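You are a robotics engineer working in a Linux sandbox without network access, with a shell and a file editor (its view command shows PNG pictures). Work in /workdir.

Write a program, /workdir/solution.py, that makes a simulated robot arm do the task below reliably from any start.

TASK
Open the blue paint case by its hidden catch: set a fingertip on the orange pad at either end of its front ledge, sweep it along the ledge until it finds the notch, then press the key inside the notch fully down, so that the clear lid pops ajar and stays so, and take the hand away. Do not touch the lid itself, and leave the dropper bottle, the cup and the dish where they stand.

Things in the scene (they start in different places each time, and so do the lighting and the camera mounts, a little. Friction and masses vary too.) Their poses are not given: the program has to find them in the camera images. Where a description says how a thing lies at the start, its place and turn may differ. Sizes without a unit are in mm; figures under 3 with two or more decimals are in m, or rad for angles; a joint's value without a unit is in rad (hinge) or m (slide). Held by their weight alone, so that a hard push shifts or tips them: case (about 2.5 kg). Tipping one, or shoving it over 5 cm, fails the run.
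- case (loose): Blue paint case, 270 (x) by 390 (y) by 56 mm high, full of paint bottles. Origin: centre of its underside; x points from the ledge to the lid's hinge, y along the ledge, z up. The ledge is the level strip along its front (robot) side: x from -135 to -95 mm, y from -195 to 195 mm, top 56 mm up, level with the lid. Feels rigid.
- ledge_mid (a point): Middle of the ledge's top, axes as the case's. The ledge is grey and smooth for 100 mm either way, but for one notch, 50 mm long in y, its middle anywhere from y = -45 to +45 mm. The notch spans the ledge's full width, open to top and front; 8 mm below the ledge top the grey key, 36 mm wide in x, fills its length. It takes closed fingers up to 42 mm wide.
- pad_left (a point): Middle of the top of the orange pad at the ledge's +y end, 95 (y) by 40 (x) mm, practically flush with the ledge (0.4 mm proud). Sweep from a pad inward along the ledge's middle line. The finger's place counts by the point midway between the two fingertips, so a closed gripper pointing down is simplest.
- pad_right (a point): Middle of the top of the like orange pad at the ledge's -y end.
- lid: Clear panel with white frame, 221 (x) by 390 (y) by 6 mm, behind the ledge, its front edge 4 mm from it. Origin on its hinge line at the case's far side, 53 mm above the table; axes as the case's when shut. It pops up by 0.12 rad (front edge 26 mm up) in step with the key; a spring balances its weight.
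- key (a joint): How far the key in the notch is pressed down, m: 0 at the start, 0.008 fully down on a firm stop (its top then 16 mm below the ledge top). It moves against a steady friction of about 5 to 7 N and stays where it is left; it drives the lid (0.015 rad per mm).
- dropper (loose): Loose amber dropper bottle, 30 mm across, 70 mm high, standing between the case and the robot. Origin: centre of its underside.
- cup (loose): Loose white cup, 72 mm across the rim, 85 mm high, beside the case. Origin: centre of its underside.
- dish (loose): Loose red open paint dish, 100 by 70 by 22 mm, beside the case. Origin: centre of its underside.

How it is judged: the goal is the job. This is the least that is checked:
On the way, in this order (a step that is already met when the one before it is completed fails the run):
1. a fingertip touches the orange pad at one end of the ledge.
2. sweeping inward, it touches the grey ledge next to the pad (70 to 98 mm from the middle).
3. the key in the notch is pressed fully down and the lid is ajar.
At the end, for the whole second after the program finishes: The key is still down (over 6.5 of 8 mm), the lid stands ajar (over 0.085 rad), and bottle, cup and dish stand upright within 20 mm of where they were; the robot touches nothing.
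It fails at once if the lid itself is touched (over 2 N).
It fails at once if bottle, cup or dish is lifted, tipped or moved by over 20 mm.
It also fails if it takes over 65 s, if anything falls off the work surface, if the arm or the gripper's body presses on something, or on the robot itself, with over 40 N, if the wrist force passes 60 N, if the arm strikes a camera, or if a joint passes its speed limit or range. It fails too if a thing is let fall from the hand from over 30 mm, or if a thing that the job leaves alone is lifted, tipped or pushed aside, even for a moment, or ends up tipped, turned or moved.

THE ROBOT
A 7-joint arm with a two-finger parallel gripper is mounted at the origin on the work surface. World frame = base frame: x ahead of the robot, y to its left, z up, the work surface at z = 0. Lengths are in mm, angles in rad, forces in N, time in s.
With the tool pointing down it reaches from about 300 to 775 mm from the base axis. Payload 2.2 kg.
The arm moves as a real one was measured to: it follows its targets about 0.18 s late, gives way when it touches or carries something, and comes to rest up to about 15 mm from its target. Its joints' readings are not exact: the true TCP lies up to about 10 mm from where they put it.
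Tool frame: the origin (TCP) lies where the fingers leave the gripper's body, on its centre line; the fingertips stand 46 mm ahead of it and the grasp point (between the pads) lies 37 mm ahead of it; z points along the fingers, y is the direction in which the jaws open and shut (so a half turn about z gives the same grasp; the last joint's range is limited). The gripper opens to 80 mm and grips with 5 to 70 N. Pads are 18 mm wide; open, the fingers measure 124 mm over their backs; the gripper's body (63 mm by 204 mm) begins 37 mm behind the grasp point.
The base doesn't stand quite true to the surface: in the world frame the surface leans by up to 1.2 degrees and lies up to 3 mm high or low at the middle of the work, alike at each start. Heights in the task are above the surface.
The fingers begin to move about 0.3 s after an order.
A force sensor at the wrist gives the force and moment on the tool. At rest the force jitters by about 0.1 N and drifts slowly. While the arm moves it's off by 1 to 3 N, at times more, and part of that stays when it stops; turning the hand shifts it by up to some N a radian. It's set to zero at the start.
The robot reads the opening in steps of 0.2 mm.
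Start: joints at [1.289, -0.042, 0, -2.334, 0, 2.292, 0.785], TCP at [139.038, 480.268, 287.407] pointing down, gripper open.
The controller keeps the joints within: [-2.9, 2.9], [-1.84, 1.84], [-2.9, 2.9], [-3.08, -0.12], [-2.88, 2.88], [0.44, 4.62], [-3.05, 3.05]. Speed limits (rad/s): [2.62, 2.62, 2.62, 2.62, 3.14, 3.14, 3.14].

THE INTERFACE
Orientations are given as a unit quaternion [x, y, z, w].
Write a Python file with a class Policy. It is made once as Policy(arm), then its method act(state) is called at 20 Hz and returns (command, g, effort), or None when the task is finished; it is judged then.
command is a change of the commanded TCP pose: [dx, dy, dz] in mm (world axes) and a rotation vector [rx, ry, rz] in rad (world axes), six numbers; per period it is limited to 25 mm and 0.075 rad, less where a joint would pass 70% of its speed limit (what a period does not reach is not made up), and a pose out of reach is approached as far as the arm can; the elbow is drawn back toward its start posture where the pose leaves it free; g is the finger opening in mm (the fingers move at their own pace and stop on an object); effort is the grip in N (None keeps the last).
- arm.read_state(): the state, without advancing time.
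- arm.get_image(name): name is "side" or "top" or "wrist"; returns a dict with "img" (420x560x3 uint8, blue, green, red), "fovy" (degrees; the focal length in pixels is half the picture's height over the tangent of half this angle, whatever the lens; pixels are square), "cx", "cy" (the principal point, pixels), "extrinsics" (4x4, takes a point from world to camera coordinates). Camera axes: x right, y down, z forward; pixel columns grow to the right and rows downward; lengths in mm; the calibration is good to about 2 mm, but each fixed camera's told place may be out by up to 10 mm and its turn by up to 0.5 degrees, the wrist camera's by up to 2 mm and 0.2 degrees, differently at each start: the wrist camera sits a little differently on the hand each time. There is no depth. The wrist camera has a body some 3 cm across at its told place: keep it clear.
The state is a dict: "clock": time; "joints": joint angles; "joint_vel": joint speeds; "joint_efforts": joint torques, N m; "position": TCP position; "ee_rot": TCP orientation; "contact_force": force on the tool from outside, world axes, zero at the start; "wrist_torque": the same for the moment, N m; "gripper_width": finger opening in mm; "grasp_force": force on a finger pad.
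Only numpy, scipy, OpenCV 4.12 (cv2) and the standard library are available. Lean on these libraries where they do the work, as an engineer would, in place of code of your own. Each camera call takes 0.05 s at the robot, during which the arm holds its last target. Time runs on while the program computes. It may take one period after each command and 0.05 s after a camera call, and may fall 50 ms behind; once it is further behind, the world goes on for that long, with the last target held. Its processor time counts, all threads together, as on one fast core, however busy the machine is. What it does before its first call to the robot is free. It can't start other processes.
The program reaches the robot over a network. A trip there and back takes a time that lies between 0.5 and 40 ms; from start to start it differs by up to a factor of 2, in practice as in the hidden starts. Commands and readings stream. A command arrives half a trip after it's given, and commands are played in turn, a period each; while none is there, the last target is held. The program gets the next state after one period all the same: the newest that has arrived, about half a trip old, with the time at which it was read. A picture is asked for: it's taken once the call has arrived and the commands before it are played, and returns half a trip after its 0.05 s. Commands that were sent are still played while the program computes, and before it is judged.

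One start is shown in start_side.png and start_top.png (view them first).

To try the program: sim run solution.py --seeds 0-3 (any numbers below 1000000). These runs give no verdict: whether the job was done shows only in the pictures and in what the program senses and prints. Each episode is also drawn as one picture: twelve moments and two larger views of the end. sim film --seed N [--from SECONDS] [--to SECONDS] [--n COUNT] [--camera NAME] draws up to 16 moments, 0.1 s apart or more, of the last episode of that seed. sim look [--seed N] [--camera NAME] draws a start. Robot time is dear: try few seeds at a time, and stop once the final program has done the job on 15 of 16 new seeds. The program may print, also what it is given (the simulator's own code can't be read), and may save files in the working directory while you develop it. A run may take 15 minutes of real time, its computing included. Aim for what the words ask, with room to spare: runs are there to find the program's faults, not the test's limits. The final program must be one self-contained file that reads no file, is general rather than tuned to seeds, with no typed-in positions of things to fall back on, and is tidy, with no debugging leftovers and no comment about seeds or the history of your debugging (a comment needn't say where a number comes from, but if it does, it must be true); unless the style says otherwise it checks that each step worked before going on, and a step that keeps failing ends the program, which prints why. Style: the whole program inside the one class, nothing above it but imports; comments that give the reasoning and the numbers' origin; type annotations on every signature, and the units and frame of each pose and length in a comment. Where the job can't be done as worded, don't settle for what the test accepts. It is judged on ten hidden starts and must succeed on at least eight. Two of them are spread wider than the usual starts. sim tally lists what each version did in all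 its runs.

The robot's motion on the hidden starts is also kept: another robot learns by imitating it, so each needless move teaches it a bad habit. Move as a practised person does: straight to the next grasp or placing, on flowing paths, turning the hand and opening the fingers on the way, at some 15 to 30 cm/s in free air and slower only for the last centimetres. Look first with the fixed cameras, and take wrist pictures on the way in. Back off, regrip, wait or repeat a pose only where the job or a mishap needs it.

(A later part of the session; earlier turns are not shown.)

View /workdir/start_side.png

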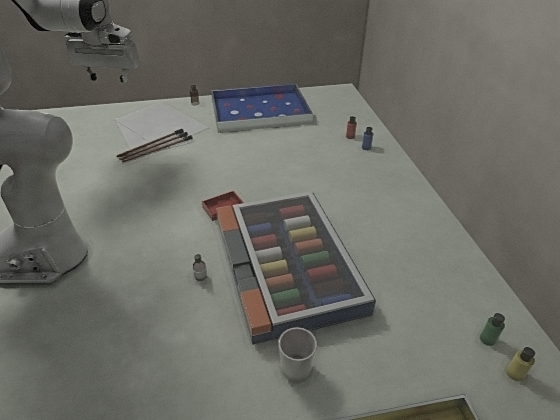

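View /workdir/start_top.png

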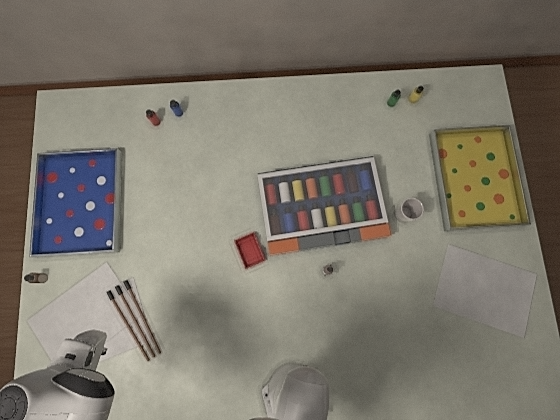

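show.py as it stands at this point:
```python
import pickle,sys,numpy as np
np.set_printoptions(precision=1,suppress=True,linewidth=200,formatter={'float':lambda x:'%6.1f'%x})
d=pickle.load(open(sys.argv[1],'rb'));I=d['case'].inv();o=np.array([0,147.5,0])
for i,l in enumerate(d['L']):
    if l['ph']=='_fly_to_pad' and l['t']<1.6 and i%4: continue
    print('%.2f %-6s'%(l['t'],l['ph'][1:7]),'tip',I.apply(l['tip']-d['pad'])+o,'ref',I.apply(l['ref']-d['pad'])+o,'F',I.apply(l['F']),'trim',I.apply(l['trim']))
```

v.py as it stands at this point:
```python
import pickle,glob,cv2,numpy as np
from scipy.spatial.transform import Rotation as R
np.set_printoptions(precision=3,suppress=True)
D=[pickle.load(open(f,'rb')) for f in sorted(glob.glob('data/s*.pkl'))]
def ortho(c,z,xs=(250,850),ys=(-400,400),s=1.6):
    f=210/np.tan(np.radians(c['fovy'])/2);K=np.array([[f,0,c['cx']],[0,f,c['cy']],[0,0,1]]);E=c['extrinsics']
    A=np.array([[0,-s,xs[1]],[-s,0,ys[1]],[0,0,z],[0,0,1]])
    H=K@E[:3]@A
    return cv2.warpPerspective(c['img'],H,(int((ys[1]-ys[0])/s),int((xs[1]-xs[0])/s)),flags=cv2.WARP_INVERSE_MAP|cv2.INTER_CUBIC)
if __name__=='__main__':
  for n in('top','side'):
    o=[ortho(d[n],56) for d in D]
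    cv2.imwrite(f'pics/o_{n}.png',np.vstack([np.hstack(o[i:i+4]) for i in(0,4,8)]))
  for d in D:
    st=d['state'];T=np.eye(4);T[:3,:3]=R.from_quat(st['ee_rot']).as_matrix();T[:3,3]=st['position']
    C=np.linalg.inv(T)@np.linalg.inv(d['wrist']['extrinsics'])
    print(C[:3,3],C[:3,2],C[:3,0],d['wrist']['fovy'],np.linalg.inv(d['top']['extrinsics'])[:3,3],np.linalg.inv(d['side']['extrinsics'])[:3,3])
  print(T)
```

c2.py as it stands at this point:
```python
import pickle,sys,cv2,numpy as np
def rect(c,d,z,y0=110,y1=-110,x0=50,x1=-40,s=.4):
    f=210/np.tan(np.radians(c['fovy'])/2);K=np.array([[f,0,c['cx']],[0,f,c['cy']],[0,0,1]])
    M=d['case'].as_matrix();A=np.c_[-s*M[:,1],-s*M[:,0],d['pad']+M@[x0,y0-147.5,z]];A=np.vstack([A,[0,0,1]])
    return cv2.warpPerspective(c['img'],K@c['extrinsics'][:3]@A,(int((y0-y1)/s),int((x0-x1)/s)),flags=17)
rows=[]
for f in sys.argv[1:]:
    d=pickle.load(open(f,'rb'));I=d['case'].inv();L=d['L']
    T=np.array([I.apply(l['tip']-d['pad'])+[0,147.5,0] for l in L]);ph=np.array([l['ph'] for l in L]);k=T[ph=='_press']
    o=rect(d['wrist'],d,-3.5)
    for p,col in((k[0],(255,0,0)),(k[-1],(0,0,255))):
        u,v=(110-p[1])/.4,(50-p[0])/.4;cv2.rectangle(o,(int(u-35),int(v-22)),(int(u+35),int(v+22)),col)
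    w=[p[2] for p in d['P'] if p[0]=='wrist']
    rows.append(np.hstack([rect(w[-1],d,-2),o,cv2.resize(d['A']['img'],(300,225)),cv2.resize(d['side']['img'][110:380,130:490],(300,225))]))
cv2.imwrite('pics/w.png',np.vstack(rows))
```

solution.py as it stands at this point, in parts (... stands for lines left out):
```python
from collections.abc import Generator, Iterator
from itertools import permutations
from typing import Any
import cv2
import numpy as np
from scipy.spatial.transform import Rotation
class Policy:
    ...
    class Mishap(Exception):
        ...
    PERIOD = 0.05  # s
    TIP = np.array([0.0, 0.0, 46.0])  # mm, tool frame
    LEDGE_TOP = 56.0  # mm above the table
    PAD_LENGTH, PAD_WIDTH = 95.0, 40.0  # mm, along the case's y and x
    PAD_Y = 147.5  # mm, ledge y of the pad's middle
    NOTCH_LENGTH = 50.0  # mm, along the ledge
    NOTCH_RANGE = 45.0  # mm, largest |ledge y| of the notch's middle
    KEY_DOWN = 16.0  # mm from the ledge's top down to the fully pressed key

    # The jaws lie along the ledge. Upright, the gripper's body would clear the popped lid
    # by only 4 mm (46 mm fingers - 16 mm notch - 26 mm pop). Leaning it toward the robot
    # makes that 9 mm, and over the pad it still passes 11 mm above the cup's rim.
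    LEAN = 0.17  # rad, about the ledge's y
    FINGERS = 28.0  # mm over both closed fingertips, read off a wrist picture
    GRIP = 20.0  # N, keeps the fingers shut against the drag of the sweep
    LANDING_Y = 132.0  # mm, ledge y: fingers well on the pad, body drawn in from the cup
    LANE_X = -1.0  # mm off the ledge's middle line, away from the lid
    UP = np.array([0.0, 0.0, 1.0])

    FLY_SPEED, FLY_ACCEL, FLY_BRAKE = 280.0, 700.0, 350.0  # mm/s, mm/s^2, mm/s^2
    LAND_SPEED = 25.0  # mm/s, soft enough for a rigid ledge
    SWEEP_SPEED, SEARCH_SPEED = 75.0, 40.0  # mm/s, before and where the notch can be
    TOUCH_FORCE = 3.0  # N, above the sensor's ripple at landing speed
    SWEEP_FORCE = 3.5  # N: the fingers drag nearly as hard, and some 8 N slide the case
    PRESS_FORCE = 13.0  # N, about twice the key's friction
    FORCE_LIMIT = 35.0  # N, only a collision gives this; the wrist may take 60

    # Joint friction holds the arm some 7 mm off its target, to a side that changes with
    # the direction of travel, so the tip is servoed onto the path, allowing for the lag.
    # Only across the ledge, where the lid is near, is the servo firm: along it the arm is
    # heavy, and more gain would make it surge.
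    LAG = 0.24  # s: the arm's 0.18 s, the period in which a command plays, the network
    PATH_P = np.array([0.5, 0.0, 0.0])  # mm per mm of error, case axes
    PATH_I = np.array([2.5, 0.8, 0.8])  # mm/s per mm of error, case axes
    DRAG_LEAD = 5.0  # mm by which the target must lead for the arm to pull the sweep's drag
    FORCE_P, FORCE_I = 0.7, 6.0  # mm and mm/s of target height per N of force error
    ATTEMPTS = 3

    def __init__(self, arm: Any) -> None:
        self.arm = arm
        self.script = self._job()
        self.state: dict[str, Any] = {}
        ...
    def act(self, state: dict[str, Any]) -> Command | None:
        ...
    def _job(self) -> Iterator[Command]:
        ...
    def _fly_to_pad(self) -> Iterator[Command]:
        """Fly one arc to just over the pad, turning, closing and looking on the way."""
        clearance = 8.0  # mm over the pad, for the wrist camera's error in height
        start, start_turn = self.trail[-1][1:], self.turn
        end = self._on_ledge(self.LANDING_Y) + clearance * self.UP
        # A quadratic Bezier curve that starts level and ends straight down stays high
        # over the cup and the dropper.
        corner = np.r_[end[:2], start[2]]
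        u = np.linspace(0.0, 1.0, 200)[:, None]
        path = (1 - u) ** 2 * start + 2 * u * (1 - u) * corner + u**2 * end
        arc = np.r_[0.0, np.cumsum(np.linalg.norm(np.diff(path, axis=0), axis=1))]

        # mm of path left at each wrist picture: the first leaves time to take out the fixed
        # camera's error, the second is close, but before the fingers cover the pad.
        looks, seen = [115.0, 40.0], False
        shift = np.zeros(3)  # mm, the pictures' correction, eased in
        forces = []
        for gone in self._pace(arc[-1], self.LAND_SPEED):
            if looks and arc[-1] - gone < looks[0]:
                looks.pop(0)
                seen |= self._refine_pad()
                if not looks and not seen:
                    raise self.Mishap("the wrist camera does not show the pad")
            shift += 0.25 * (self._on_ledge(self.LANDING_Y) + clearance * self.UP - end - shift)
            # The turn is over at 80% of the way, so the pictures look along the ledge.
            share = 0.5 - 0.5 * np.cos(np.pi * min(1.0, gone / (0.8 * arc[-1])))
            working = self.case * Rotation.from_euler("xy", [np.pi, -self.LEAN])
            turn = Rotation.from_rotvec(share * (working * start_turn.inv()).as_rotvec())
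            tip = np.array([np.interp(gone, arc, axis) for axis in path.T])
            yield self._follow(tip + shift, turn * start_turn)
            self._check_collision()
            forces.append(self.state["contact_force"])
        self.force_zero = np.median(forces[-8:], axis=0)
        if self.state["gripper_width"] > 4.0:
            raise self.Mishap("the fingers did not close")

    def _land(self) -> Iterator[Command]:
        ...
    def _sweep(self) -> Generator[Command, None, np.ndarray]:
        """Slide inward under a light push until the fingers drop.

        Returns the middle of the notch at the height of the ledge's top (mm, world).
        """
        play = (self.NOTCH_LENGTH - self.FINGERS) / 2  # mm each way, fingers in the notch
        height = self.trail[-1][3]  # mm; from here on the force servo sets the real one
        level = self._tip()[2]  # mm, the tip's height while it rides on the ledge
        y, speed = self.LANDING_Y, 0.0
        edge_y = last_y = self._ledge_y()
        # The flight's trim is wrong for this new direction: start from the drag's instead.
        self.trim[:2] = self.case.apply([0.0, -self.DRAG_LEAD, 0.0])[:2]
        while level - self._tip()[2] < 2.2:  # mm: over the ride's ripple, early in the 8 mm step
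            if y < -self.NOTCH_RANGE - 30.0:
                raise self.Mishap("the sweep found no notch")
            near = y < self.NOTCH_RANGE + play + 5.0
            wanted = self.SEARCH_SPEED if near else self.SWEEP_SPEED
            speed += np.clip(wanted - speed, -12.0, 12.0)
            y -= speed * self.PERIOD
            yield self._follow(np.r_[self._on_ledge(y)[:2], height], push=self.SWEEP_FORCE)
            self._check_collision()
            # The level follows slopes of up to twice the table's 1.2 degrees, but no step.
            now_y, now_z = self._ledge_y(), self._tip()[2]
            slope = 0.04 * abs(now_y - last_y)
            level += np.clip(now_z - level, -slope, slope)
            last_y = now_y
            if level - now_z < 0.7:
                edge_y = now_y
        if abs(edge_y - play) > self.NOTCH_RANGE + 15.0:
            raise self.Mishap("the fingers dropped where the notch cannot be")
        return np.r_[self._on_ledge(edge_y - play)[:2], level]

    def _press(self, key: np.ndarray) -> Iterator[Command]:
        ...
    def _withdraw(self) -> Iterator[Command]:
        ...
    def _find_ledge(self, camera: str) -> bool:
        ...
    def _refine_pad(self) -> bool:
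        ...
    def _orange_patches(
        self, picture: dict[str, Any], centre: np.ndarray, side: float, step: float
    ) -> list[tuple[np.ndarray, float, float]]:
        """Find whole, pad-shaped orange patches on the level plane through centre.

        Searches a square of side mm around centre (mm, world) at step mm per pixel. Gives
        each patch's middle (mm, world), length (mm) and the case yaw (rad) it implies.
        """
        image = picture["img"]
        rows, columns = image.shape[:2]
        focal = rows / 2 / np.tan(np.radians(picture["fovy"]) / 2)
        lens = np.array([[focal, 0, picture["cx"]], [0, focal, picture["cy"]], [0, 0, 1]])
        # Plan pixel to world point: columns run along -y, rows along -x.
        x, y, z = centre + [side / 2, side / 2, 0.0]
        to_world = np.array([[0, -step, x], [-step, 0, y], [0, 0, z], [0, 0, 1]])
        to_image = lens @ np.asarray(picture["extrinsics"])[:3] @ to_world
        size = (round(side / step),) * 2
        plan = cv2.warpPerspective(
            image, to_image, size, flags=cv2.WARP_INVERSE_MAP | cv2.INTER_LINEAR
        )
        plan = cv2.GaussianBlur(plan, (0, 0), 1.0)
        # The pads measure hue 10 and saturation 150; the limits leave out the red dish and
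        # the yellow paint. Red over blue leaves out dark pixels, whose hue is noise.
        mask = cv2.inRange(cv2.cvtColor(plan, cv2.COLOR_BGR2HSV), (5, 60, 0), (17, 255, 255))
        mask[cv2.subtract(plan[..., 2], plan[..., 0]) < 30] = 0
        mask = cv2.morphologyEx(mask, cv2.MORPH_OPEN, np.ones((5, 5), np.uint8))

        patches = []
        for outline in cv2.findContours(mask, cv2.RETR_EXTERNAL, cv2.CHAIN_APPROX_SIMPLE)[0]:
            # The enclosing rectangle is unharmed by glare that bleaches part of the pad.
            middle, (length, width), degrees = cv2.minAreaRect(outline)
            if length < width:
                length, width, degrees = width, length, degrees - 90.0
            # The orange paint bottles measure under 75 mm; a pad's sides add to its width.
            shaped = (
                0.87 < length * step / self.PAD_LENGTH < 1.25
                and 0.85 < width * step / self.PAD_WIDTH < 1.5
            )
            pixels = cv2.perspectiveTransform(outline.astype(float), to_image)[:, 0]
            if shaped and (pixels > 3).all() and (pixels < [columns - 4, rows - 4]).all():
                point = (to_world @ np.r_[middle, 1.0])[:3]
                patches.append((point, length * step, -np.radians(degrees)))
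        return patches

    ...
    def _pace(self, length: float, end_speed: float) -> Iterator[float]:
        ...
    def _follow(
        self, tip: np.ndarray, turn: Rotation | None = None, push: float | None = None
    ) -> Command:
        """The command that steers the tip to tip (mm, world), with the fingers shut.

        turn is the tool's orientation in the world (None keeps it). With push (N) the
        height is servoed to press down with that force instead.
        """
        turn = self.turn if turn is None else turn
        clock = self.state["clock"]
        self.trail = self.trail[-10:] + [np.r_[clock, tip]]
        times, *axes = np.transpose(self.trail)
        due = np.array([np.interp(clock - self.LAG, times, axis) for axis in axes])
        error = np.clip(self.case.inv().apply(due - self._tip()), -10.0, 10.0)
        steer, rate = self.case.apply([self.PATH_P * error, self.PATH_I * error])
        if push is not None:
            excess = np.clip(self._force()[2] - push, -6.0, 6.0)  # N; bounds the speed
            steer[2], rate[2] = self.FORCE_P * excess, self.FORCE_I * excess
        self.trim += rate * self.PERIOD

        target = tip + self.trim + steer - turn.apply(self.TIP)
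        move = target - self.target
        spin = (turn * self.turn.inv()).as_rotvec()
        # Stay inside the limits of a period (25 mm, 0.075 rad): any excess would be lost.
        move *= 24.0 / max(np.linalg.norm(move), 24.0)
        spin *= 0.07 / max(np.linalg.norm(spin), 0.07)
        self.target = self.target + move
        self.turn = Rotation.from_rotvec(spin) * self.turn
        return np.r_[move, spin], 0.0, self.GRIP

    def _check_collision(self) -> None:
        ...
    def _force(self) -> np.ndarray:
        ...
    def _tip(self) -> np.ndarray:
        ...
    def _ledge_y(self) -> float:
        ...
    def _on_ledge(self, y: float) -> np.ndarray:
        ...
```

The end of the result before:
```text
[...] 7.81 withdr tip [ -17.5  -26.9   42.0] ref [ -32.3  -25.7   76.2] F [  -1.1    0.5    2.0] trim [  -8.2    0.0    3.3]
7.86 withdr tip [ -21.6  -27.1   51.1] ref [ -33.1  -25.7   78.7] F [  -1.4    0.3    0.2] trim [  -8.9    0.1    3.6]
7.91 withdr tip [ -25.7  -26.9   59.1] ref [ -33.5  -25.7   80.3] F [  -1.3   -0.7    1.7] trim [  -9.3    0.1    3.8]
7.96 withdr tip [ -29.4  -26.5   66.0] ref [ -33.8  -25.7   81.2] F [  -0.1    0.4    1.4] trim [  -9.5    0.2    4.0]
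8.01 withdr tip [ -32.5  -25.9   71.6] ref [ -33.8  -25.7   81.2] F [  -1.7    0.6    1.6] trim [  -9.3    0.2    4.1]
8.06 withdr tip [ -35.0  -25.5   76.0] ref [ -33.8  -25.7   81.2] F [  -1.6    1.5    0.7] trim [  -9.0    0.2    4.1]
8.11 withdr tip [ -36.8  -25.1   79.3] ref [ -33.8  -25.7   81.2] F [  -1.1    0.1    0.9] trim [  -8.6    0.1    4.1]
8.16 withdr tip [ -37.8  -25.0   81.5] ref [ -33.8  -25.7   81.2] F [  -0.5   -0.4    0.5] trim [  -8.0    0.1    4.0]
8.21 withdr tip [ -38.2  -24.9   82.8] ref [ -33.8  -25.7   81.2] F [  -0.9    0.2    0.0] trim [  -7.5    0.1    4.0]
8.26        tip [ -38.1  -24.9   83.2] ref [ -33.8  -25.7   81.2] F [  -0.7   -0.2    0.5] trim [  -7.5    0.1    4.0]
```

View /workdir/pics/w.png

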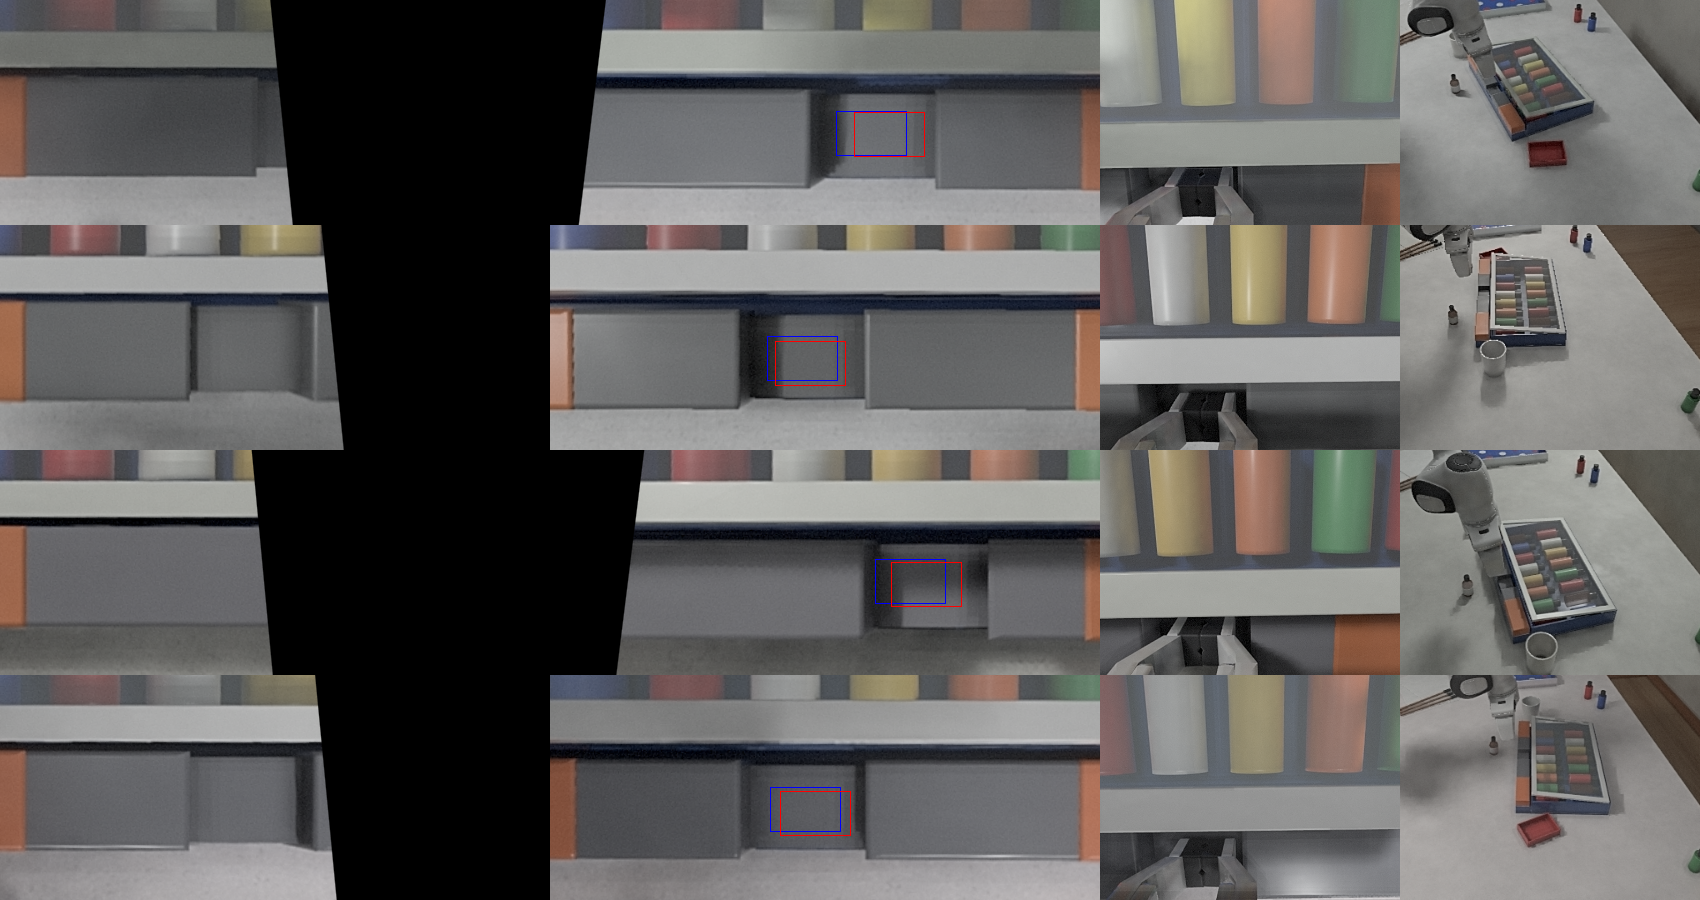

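```bash
cd /workdir; python3 show.py data/r1799224307512384965.pkl | awk '$1>3.2 && $1<7.5'; python3 show.py data/r1799224307192166913.pkl | awk '$1>3.0 && $1<4.4'
```

```text
3.23 land   tip [  -0.8  131.0    6.4] ref [  -1.0  132.1    2.9] F [  -0.1    0.2   -0.1] trim [   9.3   -2.6   -2.5]
3.27 land   tip [  -0.5  131.2    4.8] ref [  -1.0  132.1    1.7] F [  -0.0    0.9   -0.3] trim [   9.2   -2.5   -2.4]
3.33 land   tip [  -0.2  131.5    3.7] ref [  -1.0  132.1    0.4] F [  -0.0    0.5    0.2] trim [   9.1   -2.5   -2.2]
3.38 land   tip [   0.0  131.7    2.9] ref [  -1.0  132.1   -0.8] F [  -0.3    0.6    0.1] trim [   9.0   -2.5   -2.2]
3.42 land   tip [   0.2  132.0    2.3] ref [  -1.0  132.1   -2.1] F [  -0.5    0.9    0.2] trim [   8.8   -2.5   -2.1]
3.48 land   tip [   0.2  132.1    1.7] ref [  -1.0  132.1   -3.3] F [  -0.1    1.0    0.3] trim [   8.7   -2.5   -2.1]
3.52 land   tip [   0.1  132.3    1.0] ref [  -1.0  132.1   -4.6] F [  -0.3    0.8    0.1] trim [   8.5   -2.5   -2.0]
3.58 land   tip [   0.1  132.3    0.3] ref [  -1.0  132.1   -5.8] F [  -0.6    0.9    0.5] trim [   8.4   -2.5   -2.0]
3.62 land   tip [  -0.0  132.4   -0.6] ref [  -1.0  132.1   -7.1] F [  -0.1    0.6    0.2] trim [   8.3   -2.5   -2.1]
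3.67 land   tip [  -0.2  132.4   -1.6] ref [  -1.0  132.1   -8.3] F [  -0.3    0.7    0.5] trim [   8.2   -2.5   -2.1]
3.73 sweep  tip [   0.0  132.4   -2.1] ref [  -1.0  131.4   -8.3] F [  -5.4    0.9    8.7] trim [  -0.1   -5.0   -0.5]
3.77 sweep  tip [   0.2  132.4   -2.1] ref [  -1.0  130.2   -8.3] F [  -4.0    0.8    7.6] trim [  -0.3   -5.0    0.7]
3.83 sweep  tip [   0.3  132.4   -2.1] ref [  -1.0  128.4   -8.3] F [  -4.1    1.5    8.0] trim [  -0.4   -5.0    2.1]
3.88 sweep  tip [   0.3  132.3   -2.2] ref [  -1.0  126.0   -8.3] F [  -3.7    3.0    8.3] trim [  -0.6   -5.0    3.5]
3.92 sweep  tip [   0.3  132.3   -2.1] ref [  -1.0  123.0   -8.3] F [  -2.7    3.6    7.2] trim [  -0.8   -5.1    4.6]
3.98 sweep  tip [   0.3  132.1   -2.1] ref [  -1.0  119.4   -8.3] F [  -2.7    4.0    6.1] trim [  -0.9   -5.1    5.4]
4.03 sweep  tip [   0.3  131.9   -2.0] ref [  -1.0  115.7   -8.3] F [  -1.2    4.0    4.4] trim [  -1.1   -5.2    5.7]
4.08 sweep  tip [   0.3  131.0   -2.0] ref [  -1.0  111.9   -8.3] F [  -0.5    3.9    3.5] trim [  -1.3   -5.3    5.7]
4.12 sweep  tip [   0.3  129.2   -2.0] ref [  -1.0  108.2   -8.3] F [   0.1    4.0    3.5] trim [  -1.4   -5.5    5.7]
4.17 sweep  tip [   0.2  126.4   -2.0] ref [  -1.0  104.4   -8.3] F [   0.5    4.0    3.2] trim [  -1.6   -5.6    5.6]
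4.22 sweep  tip [  -0.1  122.7   -2.0] ref [  -1.0  100.7   -8.3] F [   1.1    3.9    3.6] trim [  -1.7   -5.8    5.6]
4.28 sweep  tip [  -0.5  118.5   -2.1] ref [  -1.0   96.9   -8.3] F [   1.0    3.9    4.2] trim [  -1.8   -5.9    5.8]
4.33 sweep  tip [  -0.9  114.1   -2.1] ref [  -1.0   93.2   -8.3] F [   0.6    3.5    3.6] trim [  -1.8   -6.0    5.9]
4.38 sweep  tip [  -1.3  109.6   -2.2] ref [  -1.0   89.4   -8.3] F [   0.3    3.5    4.3] trim [  -1.7   -6.1    6.1]
4.42 sweep  tip [  -1.9  105.3   -2.2] ref [  -1.0   85.7   -8.3] F [   0.3    3.8    4.0] trim [  -1.6   -6.2    6.2]
4.47 sweep  tip [  -2.4  101.0   -2.2] ref [  -1.0   81.9   -8.3] F [   0.2    3.9    4.1] trim [  -1.4   -6.2    6.4]
4.53 sweep  tip [  -3.0   96.6   -2.2] ref [  -1.0   78.2   -8.3] F [  -0.4    2.3    0.5] trim [  -1.2   -6.3    5.5]
4.58 sweep  tip [  -3.8   91.6   -2.3] ref [  -1.0   74.4   -8.3] F [  -0.1    1.7    1.0] trim [  -0.8   -6.2    4.8]
4.62 sweep  tip [  -4.6   86.5   -2.3] ref [  -1.0   70.7   -8.3] F [  -0.7    1.3    1.0] trim [  -0.4   -6.1    4.0]
4.67 sweep  tip [  -5.5   81.7   -2.4] ref [  -1.0   66.9   -8.3] F [   0.2    1.3    0.9] trim [   0.2   -6.0    3.3]
4.72 sweep  tip [  -6.2   77.4   -2.4] ref [  -1.0   63.2   -8.3] F [  -0.1    1.7    0.2] trim [   0.8   -5.9    2.3]
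4.78 sweep  tip [  -6.7   73.5   -2.4] ref [  -1.0   59.4   -8.3] F [  -0.8    1.0    0.2] trim [   1.5   -5.7    1.3]
4.83 sweep  tip [  -6.8   69.7   -2.4] ref [  -1.0   56.3   -8.3] F [  -0.5    1.8    0.3] trim [   2.3   -5.6    0.3]
4.88 sweep  tip [  -6.4   66.4   -2.6] ref [  -1.0   53.7   -8.3] F [  -0.3    2.9    1.5] trim [   2.9   -5.4   -0.3]
4.92 sweep  tip [  -5.7   63.5   -2.7] ref [  -1.0   51.7   -8.3] F [  -0.8    3.0    2.5] trim [   3.5   -5.3   -0.6]
4.97 sweep  tip [  -4.7   61.2   -2.8] ref [  -1.0   49.7   -8.3] F [  -1.8    3.5    3.8] trim [   4.0   -5.3   -0.5]
5.03 sweep  tip [  -3.7   59.2   -2.7] ref [  -1.0   47.7   -8.3] F [  -0.8    3.2    3.3] trim [   4.3   -5.3   -0.6]
5.08 sweep  tip [  -2.9   57.3   -2.7] ref [  -1.0   45.7   -8.3] F [  -0.3    2.4    3.3] trim [   4.6   -5.3   -0.6]
5.12 sweep  tip [  -2.2   55.4   -2.7] ref [  -1.0   43.7   -8.3] F [  -0.3    2.5    2.6] trim [   4.7   -5.4   -0.9]
5.17 sweep  tip [  -1.6   53.3   -2.7] ref [  -1.0   41.7   -8.3] F [  -0.6    2.2    2.7] trim [   4.8   -5.5   -1.1]
5.22 sweep  tip [  -1.2   51.3   -2.7] ref [  -1.0   39.7   -8.3] F [  -0.7    2.0    3.2] trim [   4.8   -5.6   -1.2]
5.28 sweep  tip [  -0.9   49.3   -2.8] ref [  -1.0   37.7   -8.3] F [  -0.3    3.3    3.1] trim [   4.8   -5.7   -1.3]
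5.33 sweep  tip [  -0.7   47.5   -2.8] ref [  -1.0   35.7   -8.3] F [  -0.1    3.1    3.6] trim [   4.8   -5.8   -1.3]
5.38 sweep  tip [  -0.5   45.7   -2.8] ref [  -1.0   33.7   -8.3] F [   0.0    3.2    3.3] trim [   4.7   -5.8   -1.4]
5.42 sweep  tip [  -0.4   43.7   -2.8] ref [  -1.0   31.7   -8.3] F [  -0.3    3.4    3.4] trim [   4.6   -5.9   -1.4]
5.47 sweep  tip [  -0.4   41.7   -2.8] ref [  -1.0   29.7   -8.3] F [  -0.3    3.4    2.7] trim [   4.6   -6.0   -1.7]
5.53 sweep  tip [  -0.4   39.5   -2.8] ref [  -1.0   27.7   -8.3] F [  -0.2    3.2    3.0] trim [   4.5   -6.1   -1.8]
5.58 sweep  tip [  -0.4   37.3   -2.8] ref [  -1.0   25.7   -8.3] F [   0.1    3.0    3.4] trim [   4.4   -6.2   -1.9]
5.62 sweep  tip [  -0.5   35.2   -2.8] ref [  -1.0   23.7   -8.3] F [  -0.0    3.3    3.8] trim [   4.3   -6.3   -1.8]
5.67 sweep  tip [  -0.4   33.2   -2.8] ref [  -1.0   21.7   -8.3] F [  -0.2    3.5    4.0] trim [   4.3   -6.4   -1.6]
5.72 sweep  tip [  -0.4   31.2   -2.8] ref [  -1.0   19.7   -8.3] F [  -0.5    3.4    4.3] trim [   4.2   -6.4   -1.4]
5.78 sweep  tip [  -0.4   29.1   -2.8] ref [  -1.0   17.7   -8.3] F [   0.3    2.9    3.2] trim [   4.1   -6.5   -1.4]
5.83 sweep  tip [  -0.5   27.0   -2.8] ref [  -1.0   15.7   -8.3] F [   0.2    3.1    2.9] trim [   4.1   -6.6   -1.6]
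5.88 sweep  tip [  -0.6   24.9   -2.8] ref [  -1.0   13.7   -8.3] F [  -0.4    3.7    2.7] trim [   4.0   -6.6   -1.9]
5.92 sweep  tip [  -0.7   22.6   -2.8] ref [  -1.0   11.7   -8.3] F [  -0.8    3.7    2.9] trim [   4.0   -6.7   -2.1]
5.97 sweep  tip [  -0.8   20.4   -2.9] ref [  -1.0    9.7   -8.3] F [   0.1    3.9    3.6] trim [   3.9   -6.7   -2.0]
6.03 sweep  tip [  -0.8   18.5   -2.9] ref [  -1.0    7.7   -8.3] F [  -0.7    3.5    3.8] trim [   3.9   -6.8   -1.9]
6.08 sweep  tip [  -0.7   16.7   -2.9] ref [  -1.0    5.7   -8.3] F [  -0.3    3.4    4.0] trim [   3.9   -6.8   -1.8]
6.12 sweep  tip [  -0.7   14.9   -2.9] ref [  -1.0    3.7   -8.3] F [  -0.1    2.9    3.2] trim [   3.8   -6.9   -1.9]
6.17 sweep  tip [  -0.7   13.0   -2.9] ref [  -1.0    1.7   -8.3] F [  -0.4    2.6    3.3] trim [   3.8   -7.0   -1.9]
6.22 sweep  tip [  -0.7   10.9   -2.9] ref [  -1.0   -0.3   -8.3] F [  -0.7    3.2    2.8] trim [   3.8   -7.0   -2.1]
6.28 sweep  tip [  -0.8    8.7   -2.9] ref [  -1.0   -2.3   -8.3] F [  -0.2    3.7    3.1] trim [   3.7   -7.1   -2.2]
6.33 sweep  tip [  -0.8    6.6   -3.0] ref [  -1.0   -4.3   -8.3] F [  -0.6    3.6    3.7] trim [   3.7   -7.1   -2.2]
6.38 sweep  tip [  -0.8    4.6   -3.0] ref [  -1.0   -6.3   -8.3] F [  -0.4    3.9    3.3] trim [   3.7   -7.2   -2.2]
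6.42 sweep  tip [  -0.8    2.7   -3.0] ref [  -1.0   -8.3   -8.3] F [  -0.0    3.6    3.5] trim [   3.7   -7.2   -2.3]
6.47 sweep  tip [  -0.8    0.8   -3.0] ref [  -1.0  -10.3   -8.3] F [  -0.3    3.1    3.6] trim [   3.6   -7.3   -2.2]
6.53 sweep  tip [  -0.8   -1.2   -3.0] ref [  -1.0  -12.3   -8.3] F [  -0.9    3.5    3.3] trim [   3.6   -7.4   -2.3]
6.58 sweep  tip [  -0.8   -3.2   -3.0] ref [  -1.0  -14.3   -8.3] F [  -0.4    3.7    4.0] trim [   3.6   -7.4   -2.1]
6.62 sweep  tip [  -0.8   -5.2   -3.1] ref [  -1.0  -16.3   -8.3] F [   0.0    4.1    3.9] trim [   3.6   -7.5   -2.0]
6.67 sweep  tip [  -0.8   -7.3   -3.0] ref [  -1.0  -18.3   -8.3] F [  -0.2    4.1    3.7] trim [   3.5   -7.5   -2.0]
6.72 sweep  tip [  -0.8   -9.4   -3.0] ref [  -1.0  -20.3   -8.3] F [   0.3    3.7    3.1] trim [   3.5   -7.6   -2.1]
6.78 sweep  tip [  -0.9  -11.5   -3.0] ref [  -1.0  -22.3   -8.3] F [   0.4    3.6    3.0] trim [   3.5   -7.6   -2.2]
6.83 sweep  tip [  -1.1  -13.8   -3.2] ref [  -1.0  -24.3   -8.3] F [  -0.2    2.3    1.5] trim [   3.5   -7.7   -2.8]
6.88 sweep  tip [  -1.4  -16.4   -3.6] ref [  -1.0  -26.3   -8.3] F [  -1.3    6.5    7.4] trim [   3.6   -7.7   -1.7]
6.92 sweep  tip [  -1.3  -17.6   -3.5] ref [  -1.0  -28.3   -8.3] F [  -0.1    3.8    3.2] trim [   3.6   -7.7   -1.8]
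6.97 sweep  tip [  -1.2  -19.1   -3.6] ref [  -1.0  -30.3   -8.3] F [  -0.3    4.7    4.0] trim [   3.6   -7.8   -1.6]
7.03 sweep  tip [  -1.1  -20.7   -3.4] ref [  -1.0  -32.3   -8.3] F [   0.3    2.0    1.2] trim [   3.6   -7.9   -2.3]
7.08 sweep  tip [  -1.2  -23.1   -3.5] ref [  -1.0  -34.3   -8.3] F [   0.2    1.7    1.8] trim [   3.7   -7.9   -2.8]
7.12 sweep  tip [  -1.4  -25.8   -3.7] ref [  -1.0  -36.3   -8.3] F [   0.3    3.2    2.2] trim [   3.7   -8.0   -3.2]
7.17 sweep  tip [  -1.5  -28.3   -4.0] ref [  -1.0  -38.3   -8.3] F [  -0.3    1.0    0.2] trim [   3.8   -8.0   -4.2]
7.22 sweep  tip [  -1.9  -31.2   -4.8] ref [  -1.0  -40.3   -8.3] F [   0.5    1.1    0.1] trim [   3.9   -8.0   -5.2]
7.28 press  tip [  -2.5  -34.3   -6.2] ref [  -1.0  -39.3   -8.3] F [  -0.3    0.8   -0.1] trim [   0.2    0.1   -7.0]
7.33 press  tip [  -3.1  -37.3   -7.7] ref [  -1.0  -39.3   -8.3] F [  -0.4    0.1    0.4] trim [   0.3    0.1   -8.8]
7.38 press  tip [  -3.6  -40.0   -9.5] ref [  -1.0  -39.3   -8.3] F [  -0.2    0.0    0.6] trim [   0.3    0.1  -10.6]
7.42 press  tip [  -4.4  -41.1  -11.6] ref [  -1.0  -39.3   -8.3] F [   2.0    2.7    6.3] trim [   0.4    0.1  -12.4]
7.47 press  tip [  -4.0  -40.7  -12.7] ref [  -1.0  -39.3   -8.3] F [  -0.8   -1.9    4.7] trim [   0.4    0.0  -14.2]
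3.04 land   tip [  -0.4  131.3    2.3] ref [  -0.9  132.2   -4.6] F [   0.4   -0.1    0.5] trim [   7.5    3.8   -0.4]
3.09 land   tip [  -0.5  131.4    1.4] ref [  -0.9  132.2   -5.9] F [   0.2    0.3    0.1] trim [   7.5    3.8   -0.4]
3.14 land   tip [  -0.7  131.4    0.3] ref [  -0.9  132.2   -7.1] F [   0.0   -0.4    0.4] trim [   7.4    3.9   -0.5]
3.19 sweep  tip [  -0.8  131.5   -0.6] ref [  -1.0  131.4   -7.1] F [  -3.0   -2.7    9.5] trim [  -0.0   -5.0    1.3]
3.24 sweep  tip [  -0.7  131.6   -0.6] ref [  -1.0  130.2   -7.1] F [  -2.7   -2.1    6.7] trim [  -0.0   -5.0    2.2]
3.29 sweep  tip [  -0.6  131.5   -0.6] ref [  -1.0  128.4   -7.1] F [  -3.2   -1.6    7.0] trim [  -0.1   -4.9    3.3]
3.34 sweep  tip [  -0.6  131.4   -0.6] ref [  -1.0  126.0   -7.1] F [  -2.1   -0.1    5.9] trim [  -0.1   -4.9    4.0]
3.39 sweep  tip [  -0.6  131.4   -0.6] ref [  -1.0  123.0   -7.1] F [  -2.5    0.8    6.0] trim [  -0.2   -4.9    4.8]
3.44 sweep  tip [  -0.6  131.3   -0.6] ref [  -1.0  119.4   -7.1] F [  -2.0    1.7    5.2] trim [  -0.2   -4.9    5.3]
3.49 sweep  tip [  -0.6  131.1   -0.6] ref [  -1.0  115.6   -7.1] F [  -2.2    2.9    4.6] trim [  -0.3   -4.9    5.6]
3.54 sweep  tip [  -0.6  130.9   -0.6] ref [  -1.0  111.9   -7.1] F [  -0.9    3.6    4.1] trim [  -0.3   -5.0    5.8]
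3.59 sweep  tip [  -0.3  130.0   -0.6] ref [  -1.0  108.2   -7.1] F [  -1.0    3.6    4.2] trim [  -0.4   -5.2    6.0]
3.64 sweep  tip [   0.2  128.3   -0.6] ref [  -1.0  104.4   -7.1] F [  -1.0    3.3    4.7] trim [  -0.5   -5.5    6.4]
3.69 sweep  tip [   0.8  125.8   -0.7] ref [  -1.0  100.6   -7.1] F [  -0.9    3.5    4.6] trim [  -0.8   -5.7    6.7]
3.74 sweep  tip [   1.5  122.4   -0.7] ref [  -1.0   96.9   -7.1] F [  -0.4    3.2    3.9] trim [  -1.1   -6.0    6.8]
3.79 sweep  tip [   2.1  118.4   -0.7] ref [  -1.0   93.2   -7.1] F [  -0.8    3.6    3.9] trim [  -1.5   -6.3    6.9]
3.84 sweep  tip [   2.6  113.9   -0.7] ref [  -1.0   89.4   -7.1] F [  -0.7    3.1    4.4] trim [  -1.9   -6.6    7.2]
3.89 sweep  tip [   2.9  109.2   -0.8] ref [  -1.0   85.6   -7.1] F [  -0.1    3.5    4.0] trim [  -2.4   -6.8    7.4]
3.94 sweep  tip [   3.0  104.5   -0.8] ref [  -1.0   81.9   -7.1] F [   1.0    3.7    3.9] trim [  -2.9   -7.0    7.5]
3.99 sweep  tip [   2.8   99.9   -0.9] ref [  -1.0   78.2   -7.1] F [   0.9    2.9    2.3] trim [  -3.4   -7.2    7.1]
4.04 sweep  tip [   2.4   95.2   -1.1] ref [  -1.0   74.4   -7.1] F [   1.8    2.5    2.5] trim [  -3.8   -7.3    6.8]
4.09 sweep  tip [   1.9   91.0   -1.2] ref [  -1.0   70.7   -7.1] F [   1.1    2.2    2.6] trim [  -4.2   -7.4    6.5]
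4.14 sweep  tip [   1.4   87.0   -1.3] ref [  -1.0   66.9   -7.1] F [  -0.4    2.6    3.3] trim [  -4.5   -7.4    6.5]
4.19 sweep  tip [   0.9   83.1   -1.4] ref [  -1.0   63.1   -7.1] F [  -0.2    3.5    4.3] trim [  -4.7   -7.5    6.7]
4.24 sweep  tip [   0.6   79.6   -1.4] ref [  -1.0   59.4   -7.1] F [   0.3    2.9    3.7] trim [  -4.9   -7.6    6.8]
4.29 sweep  tip [   0.3   75.9   -1.4] ref [  -1.0   56.2   -7.1] F [   0.6    3.5    3.3] trim [  -5.1   -7.7    6.7]
4.34 sweep  tip [  -0.0   72.1   -1.5] ref [  -1.0   53.7   -7.1] F [   0.7    2.9    3.1] trim [  -5.2   -7.8    6.6]
4.39 sweep  tip [  -0.3   68.1   -1.5] ref [  -1.0   51.7   -7.1] F [  -0.8    2.2    2.9] trim [  -5.3   -7.9    6.4]
```

```bash
cd /workdir; python3 - <<'E'
s=open('solution.py').read()
def r(a,b):
    global s
    assert s.count(a)==1,a
    s=s.replace(a,b)
r("    SWEEP_SPEED, SEARCH_SPEED = 75.0, 40.0  # mm/s, before and where the notch can be\n",
"""    # Slow enough to follow the pad's 0.4 mm step down, and to stop inside the notch.
    SWEEP_SPEED = 45.0  # mm/s
""")
r("SWEEP_FORCE = 3.5","SWEEP_FORCE = 4.0")
r("0.7, 6.0  #","0.7, 8.0  #")
r("push, -6.0, 6.0)","push, -4.5, 4.5)")
r("DRAG_LEAD = 5.0","DRAG_LEAD = 6.0")
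r("clearance = 8.0","clearance = 6.0")
r("RETR_EXTERNAL","RETR_LIST")
r("    KEY_DOWN =","    GREY_STRIP = (70.0, 98.0)  # mm, ledge y of the grey next to the pad, to be touched\n    KEY_DOWN =")
r("        y, speed = self.LANDING_Y, 0.0\n","        y, felt_grey = self.LANDING_Y, False\n")
r('''            near = y < self.NOTCH_RANGE + play + 5.0
            wanted = self.SEARCH_SPEED if near else self.SWEEP_SPEED
            speed += np.clip(wanted - speed, -12.0, 12.0)
            y -= speed * self.PERIOD
''','''            y -= self.SWEEP_SPEED * self.PERIOD
''')
r('''            # The level follows slopes of up to twice the table's 1.2 degrees, but no step.
            now_y, now_z = self._ledge_y(), self._tip()[2]
''','''            now_y, now_z = self._ledge_y(), self._tip()[2]
            # The strip is narrowed by 3 mm at each end for the wrist camera's error.
            if self.GREY_STRIP[0] + 3.0 < now_y < self.GREY_STRIP[1] - 3.0:
                felt_grey |= self._force()[2] > 0.6 * self.SWEEP_FORCE
            elif now_y < self.GREY_STRIP[0] and not felt_grey:
                raise self.Mishap("the fingers lost touch with the ledge next to the pad")
            # The level follows slopes of up to twice the table's 1.2 degrees, but no step.
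''')
r("        if abs(edge_y - play) > self.NOTCH_RANGE + 15.0:","        if not felt_grey or abs(edge_y - play) > self.NOTCH_RANGE + 15.0:")
open('solution.py','w').write(s)
E
cat > off.py <<'E'
from v import *
import solution,time
for d in D:
    o=[]
    for n in('top','side'):
        class A:
            def get_image(s,k): return d[k]
        p=solution.Policy(A());t=time.process_time();r=p._find_ledge(n);o+=[r,p.pad.round(),np.degrees(p.case.as_rotvec()[2]).round(1),round((time.process_time()-t)*1e3)]
    print(*o)
E
python3 off.py
cat solution.py devtail.py > dev.py; sim run dev.py --seeds 3,5,6,7 | tee out.txt | grep -v -e find -e drawn -e printed; F=$(grep -o '/workdir/data/r.*pkl' out.txt); python3 summ.py $F; python3 show.py $(echo $F | cut -d' ' -f1) | awk '$1>3.4 && $1<5.4'; python3 c2.py $F
```

View /workdir/pics/w.png

```text
True [467.   4.  56.] 1.9 31 True [467.   6.  56.] 2.3 17
True [507. 245.  56.] -10.4 17 False [0. 0. 0.] 0.0 18
True [439. 191.  56.] 11.3 7 True [447. 168.  56.] 11.1 7
True [485. 181.  56.] -12.6 7 True [475. 182.  56.] -12.1 8
True [504. 288.  56.] -5.8 7 True [501. 302.  56.] -5.3 8
True [574. 165.  56.] -11.1 7 True [574. 166.  56.] -10.2 7
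True [443.  56.  56.] -2.8 6 True [451.  71.  56.] -3.4 8
True [468. 237.  56.] -6.7 7 True [464. 250.  56.] -6.6 7
True [415. 160.  56.] 7.1 7 True [412. 152.  56.] 7.2 7
True [509. 134.  56.] 6.7 7 True [488. 137.  56.] 7.5 7
True [493.  65.  56.] -9.1 9 True [492.  89.  56.] -8.8 8
True [490. 190.  56.] -11.7 6 True [503. 205.  56.] -11.5 7
seed 3: ran (11.01 s)
  peaks (forces smoothed over 0.04 s; joint_speed as a share of its limit): {'wrist_N': 16.23, 'joint_speed': 0.37}
    refine True [470.9   8.1  63.8] 2.86
    refine True [470.1   5.8  64.2] 2.83
    Done: the key went down to its stop and the hand is away.
    /workdir/data/r1799224361414113556.pkl
seed 5: ran (10.42 s)
  peaks (forces smoothed over 0.04 s; joint_speed as a share of its limit): {'wrist_N': 17.33, 'joint_speed': 0.34}
    refine True [511.3 287.3  64.1] -4.71
    refine True [510.9 285.   63.1] -4.55
    Done: the key went down to its stop and the hand is away.
    /workdir/data/r1799224361278372020.pkl
seed 6: ran (9.06 s)
  peaks (forces smoothed over 0.04 s; joint_speed as a share of its limit): {'wrist_N': 18.39, 'joint_speed': 0.32}
    refine True [450.9  55.5  63.9] -2.29
    refine True [449.7  53.4  63.9] -2.25
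    Done: the key went down to its stop and the hand is away.
    /workdir/data/r1799224360094059778.pkl
seed 7: ran (10.13 s)
  peaks (forces smoothed over 0.04 s; joint_speed as a share of its limit): {'wrist_N': 16.46, 'joint_speed': 0.33}
    refine True [476.5 238.7  64.9] -5.88
    refine True [475.4 236.7  64.2] -5.97
    Done: the key went down to its stop and the hand is away.
    /workdir/data/r1799224360925491984.pkl
4 run
land [  0.  132.4  -2.4] vz 15 x[-11.8 0.4] Fz70-98[0.2 3.9] Fxy sw 6.1 pr 5.8 key [ -4.  -44.1 -20.4] depth 16.9 t [3.6, 7.5, 8.3] 9.5 vy [26. 46. 66.] shift [-0.6 -2.3] hid
land [ -0.4 131.4   0.9] vz 14 x[-13.0 2.2] Fz70-98[3.8 4.8] Fxy sw 5.3 pr 11.4 key [ -5.2 -46.2 -17.8] depth 16.8 t [2.9, 6.8, 7.7] 8.9 vy [39. 45. 59.] shift hid hid
land [  0.2 131.   -2.1] vz 15 x[-13.3 1.9] Fz70-98[3.2 5.5] Fxy sw 6.5 pr 9.6 key [ -6.4  35.3 -19.4] depth 16.6 t [3.4, 5.5, 6.3] 7.6 vy [40. 48. 68.] shift [0.  0.6] [0.1 1.4]
land [ -0.1 130.8  -1. ] vz 16 x[-13.0 2.0] Fz70-98[1.8 4.6] Fxy sw 4.5 pr 9.8 key [ -5.3 -22.6 -19. ] depth 16.7 t [3.0, 6.5, 7.4] 8.6 vy [38. 47. 57.] shift hid hid
3.42 land   tip [   0.1  132.0    0.4] ref [  -1.0  132.1   -4.1] F [  -0.5    0.8    0.3] trim [   8.8   -2.5   -2.1]
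3.48 land   tip [   0.1  132.2   -0.2] ref [  -1.0  132.1   -5.4] F [  -0.2    0.9    0.5] trim [   8.7   -2.5   -2.0]
3.52 land   tip [   0.1  132.4   -0.9] ref [  -1.0  132.1   -6.6] F [  -0.3    0.7    0.2] trim [   8.6   -2.5   -2.0]
3.58 land   tip [  -0.0  132.5   -1.7] ref [  -1.0  132.1   -7.9] F [  -0.6    0.8    0.6] trim [   8.4   -2.5   -2.0]
3.62 sweep  tip [   0.0  132.4   -2.4] ref [  -1.0  129.8   -7.9] F [  -2.2    0.6    5.8] trim [  -0.1   -6.0   -1.3]
3.67 sweep  tip [   0.2  132.4   -2.5] ref [  -1.0  127.5   -7.9] F [  -3.5    0.8    6.8] trim [  -0.3   -6.0   -0.2]
3.73 sweep  tip [   0.4  132.4   -2.5] ref [  -1.0  125.2   -7.9] F [  -4.0    1.6    8.0] trim [  -0.4   -6.0    1.4]
3.77 sweep  tip [   0.4  132.3   -2.6] ref [  -1.0  123.0   -7.9] F [  -4.2    4.3   10.3] trim [  -0.6   -6.0    3.2]
3.83 sweep  tip [   0.4  132.1   -2.5] ref [  -1.0  120.8   -7.9] F [  -3.0    5.1    7.8] trim [  -0.8   -6.1    4.7]
3.88 sweep  tip [   0.4  131.8   -2.4] ref [  -1.0  118.5   -7.9] F [  -1.2    4.9    5.0] trim [  -1.0   -6.2    5.1]
3.92 sweep  tip [   0.4  130.7   -2.4] ref [  -1.0  116.2   -7.9] F [   0.3    4.1    3.8] trim [  -1.1   -6.3    5.0]
3.98 sweep  tip [   0.3  128.4   -2.3] ref [  -1.0  114.0   -7.9] F [  -0.1    2.6    3.8] trim [  -1.3   -6.4    4.9]
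4.03 sweep  tip [   0.1  125.6   -2.4] ref [  -1.0  111.8   -7.9] F [   0.4    2.6    3.3] trim [  -1.4   -6.6    4.6]
4.08 sweep  tip [  -0.2  122.5   -2.4] ref [  -1.0  109.5   -7.9] F [  -0.3    3.0    3.4] trim [  -1.5   -6.7    4.4]
4.12 sweep  tip [  -0.4  119.5   -2.4] ref [  -1.0  107.2   -7.9] F [   0.3    3.3    3.8] trim [  -1.6   -6.7    4.3]
4.17 sweep  tip [  -0.6  116.6   -2.5] ref [  -1.0  105.0   -7.9] F [   0.5    3.6    3.7] trim [  -1.7   -6.8    4.2]
4.22 sweep  tip [  -0.8  114.0   -2.5] ref [  -1.0  102.8   -7.9] F [   0.8    3.6    4.1] trim [  -1.7   -6.8    4.3]
4.28 sweep  tip [  -1.0  111.6   -2.5] ref [  -1.0  100.5   -7.9] F [   0.7    3.6    4.4] trim [  -1.7   -6.8    4.4]
4.33 sweep  tip [  -1.2  109.3   -2.6] ref [  -1.0   98.2   -7.9] F [   0.3    3.4    3.9] trim [  -1.7   -6.8    4.4]
4.38 sweep  tip [  -1.4  107.3   -2.6] ref [  -1.0   96.0   -7.9] F [   0.1    3.6    4.6] trim [  -1.6   -6.8    4.6]
4.42 sweep  tip [  -1.6  105.4   -2.6] ref [  -1.0   93.8   -7.9] F [   0.1    4.1    4.7] trim [  -1.5   -6.8    4.9]
4.47 sweep  tip [  -1.8  103.5   -2.6] ref [  -1.0   91.5   -7.9] F [   0.1    4.4    5.1] trim [  -1.4   -6.9    5.3]
4.53 sweep  tip [  -2.0  101.6   -2.6] ref [  -1.0   89.2   -7.9] F [  -0.0    4.1    4.3] trim [  -1.3   -7.0    5.4]
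4.58 sweep  tip [  -2.3   99.3   -2.6] ref [  -1.0   87.0   -7.9] F [  -0.2    3.1    2.5] trim [  -1.2   -7.0    4.8]
4.62 sweep  tip [  -2.7   96.2   -2.6] ref [  -1.0   84.8   -7.9] F [  -0.8    1.8    0.7] trim [  -1.0   -7.0    3.5]
4.67 sweep  tip [  -3.2   92.5   -2.6] ref [  -1.0   82.5   -7.9] F [   0.0    1.3    0.6] trim [  -0.7   -7.0    2.1]
4.72 sweep  tip [  -3.8   88.8   -2.7] ref [  -1.0   80.2   -7.9] F [   0.1    1.4    0.2] trim [  -0.3   -6.9    0.6]
4.78 sweep  tip [  -4.4   85.4   -2.8] ref [  -1.0   78.0   -7.9] F [  -0.6    1.1    0.9] trim [   0.1   -6.8   -0.6]
4.83 sweep  tip [  -5.0   82.7   -3.0] ref [  -1.0   75.8   -7.9] F [  -0.0    2.6    2.2] trim [   0.6   -6.6   -1.4]
4.88 sweep  tip [  -5.3   80.8   -3.1] ref [  -1.0   73.5   -7.9] F [   0.1    3.3    2.8] trim [   1.1   -6.5   -1.9]
4.92 sweep  tip [  -5.3   79.6   -3.1] ref [  -1.0   71.2   -7.9] F [  -0.3    3.1    2.9] trim [   1.7   -6.4   -2.3]
4.97 sweep  tip [  -5.1   78.6   -3.1] ref [  -1.0   69.0   -7.9] F [  -1.1    3.4    3.5] trim [   2.2   -6.3   -2.5]
5.03 sweep  tip [  -4.8   77.6   -3.1] ref [  -1.0   66.7   -7.9] F [  -0.7    3.3    3.4] trim [   2.7   -6.3   -2.7]
5.08 sweep  tip [  -4.5   76.5   -3.1] ref [  -1.0   64.5   -7.9] F [  -0.5    3.0    3.9] trim [   3.1   -6.4   -2.8]
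5.12 sweep  tip [  -4.1   75.1   -3.1] ref [  -1.0   62.2   -7.9] F [  -0.6    3.3    3.6] trim [   3.5   -6.5   -2.9]
5.17 sweep  tip [  -3.6   73.4   -3.1] ref [  -1.0   60.0   -7.9] F [  -1.0    3.0    3.7] trim [   3.8   -6.6   -3.0]
5.22 sweep  tip [  -3.1   71.4   -3.1] ref [  -1.0   57.7   -7.9] F [  -1.0    2.3    3.8] trim [   4.1   -6.7   -3.1]
5.28 sweep  tip [  -2.6   69.1   -3.1] ref [  -1.0   55.5   -7.9] F [  -0.5    3.4    3.4] trim [   4.3   -6.8   -3.3]
5.33 sweep  tip [  -2.1   66.7   -3.2] ref [  -1.0   53.2   -7.9] F [  -0.3    3.2    4.1] trim [   4.4   -6.9   -3.3]
5.38 sweep  tip [  -1.7   64.3   -3.2] ref [  -1.0   51.0   -7.9] F [  -0.2    3.5    4.1] trim [   4.5   -7.0   -3.3]
```

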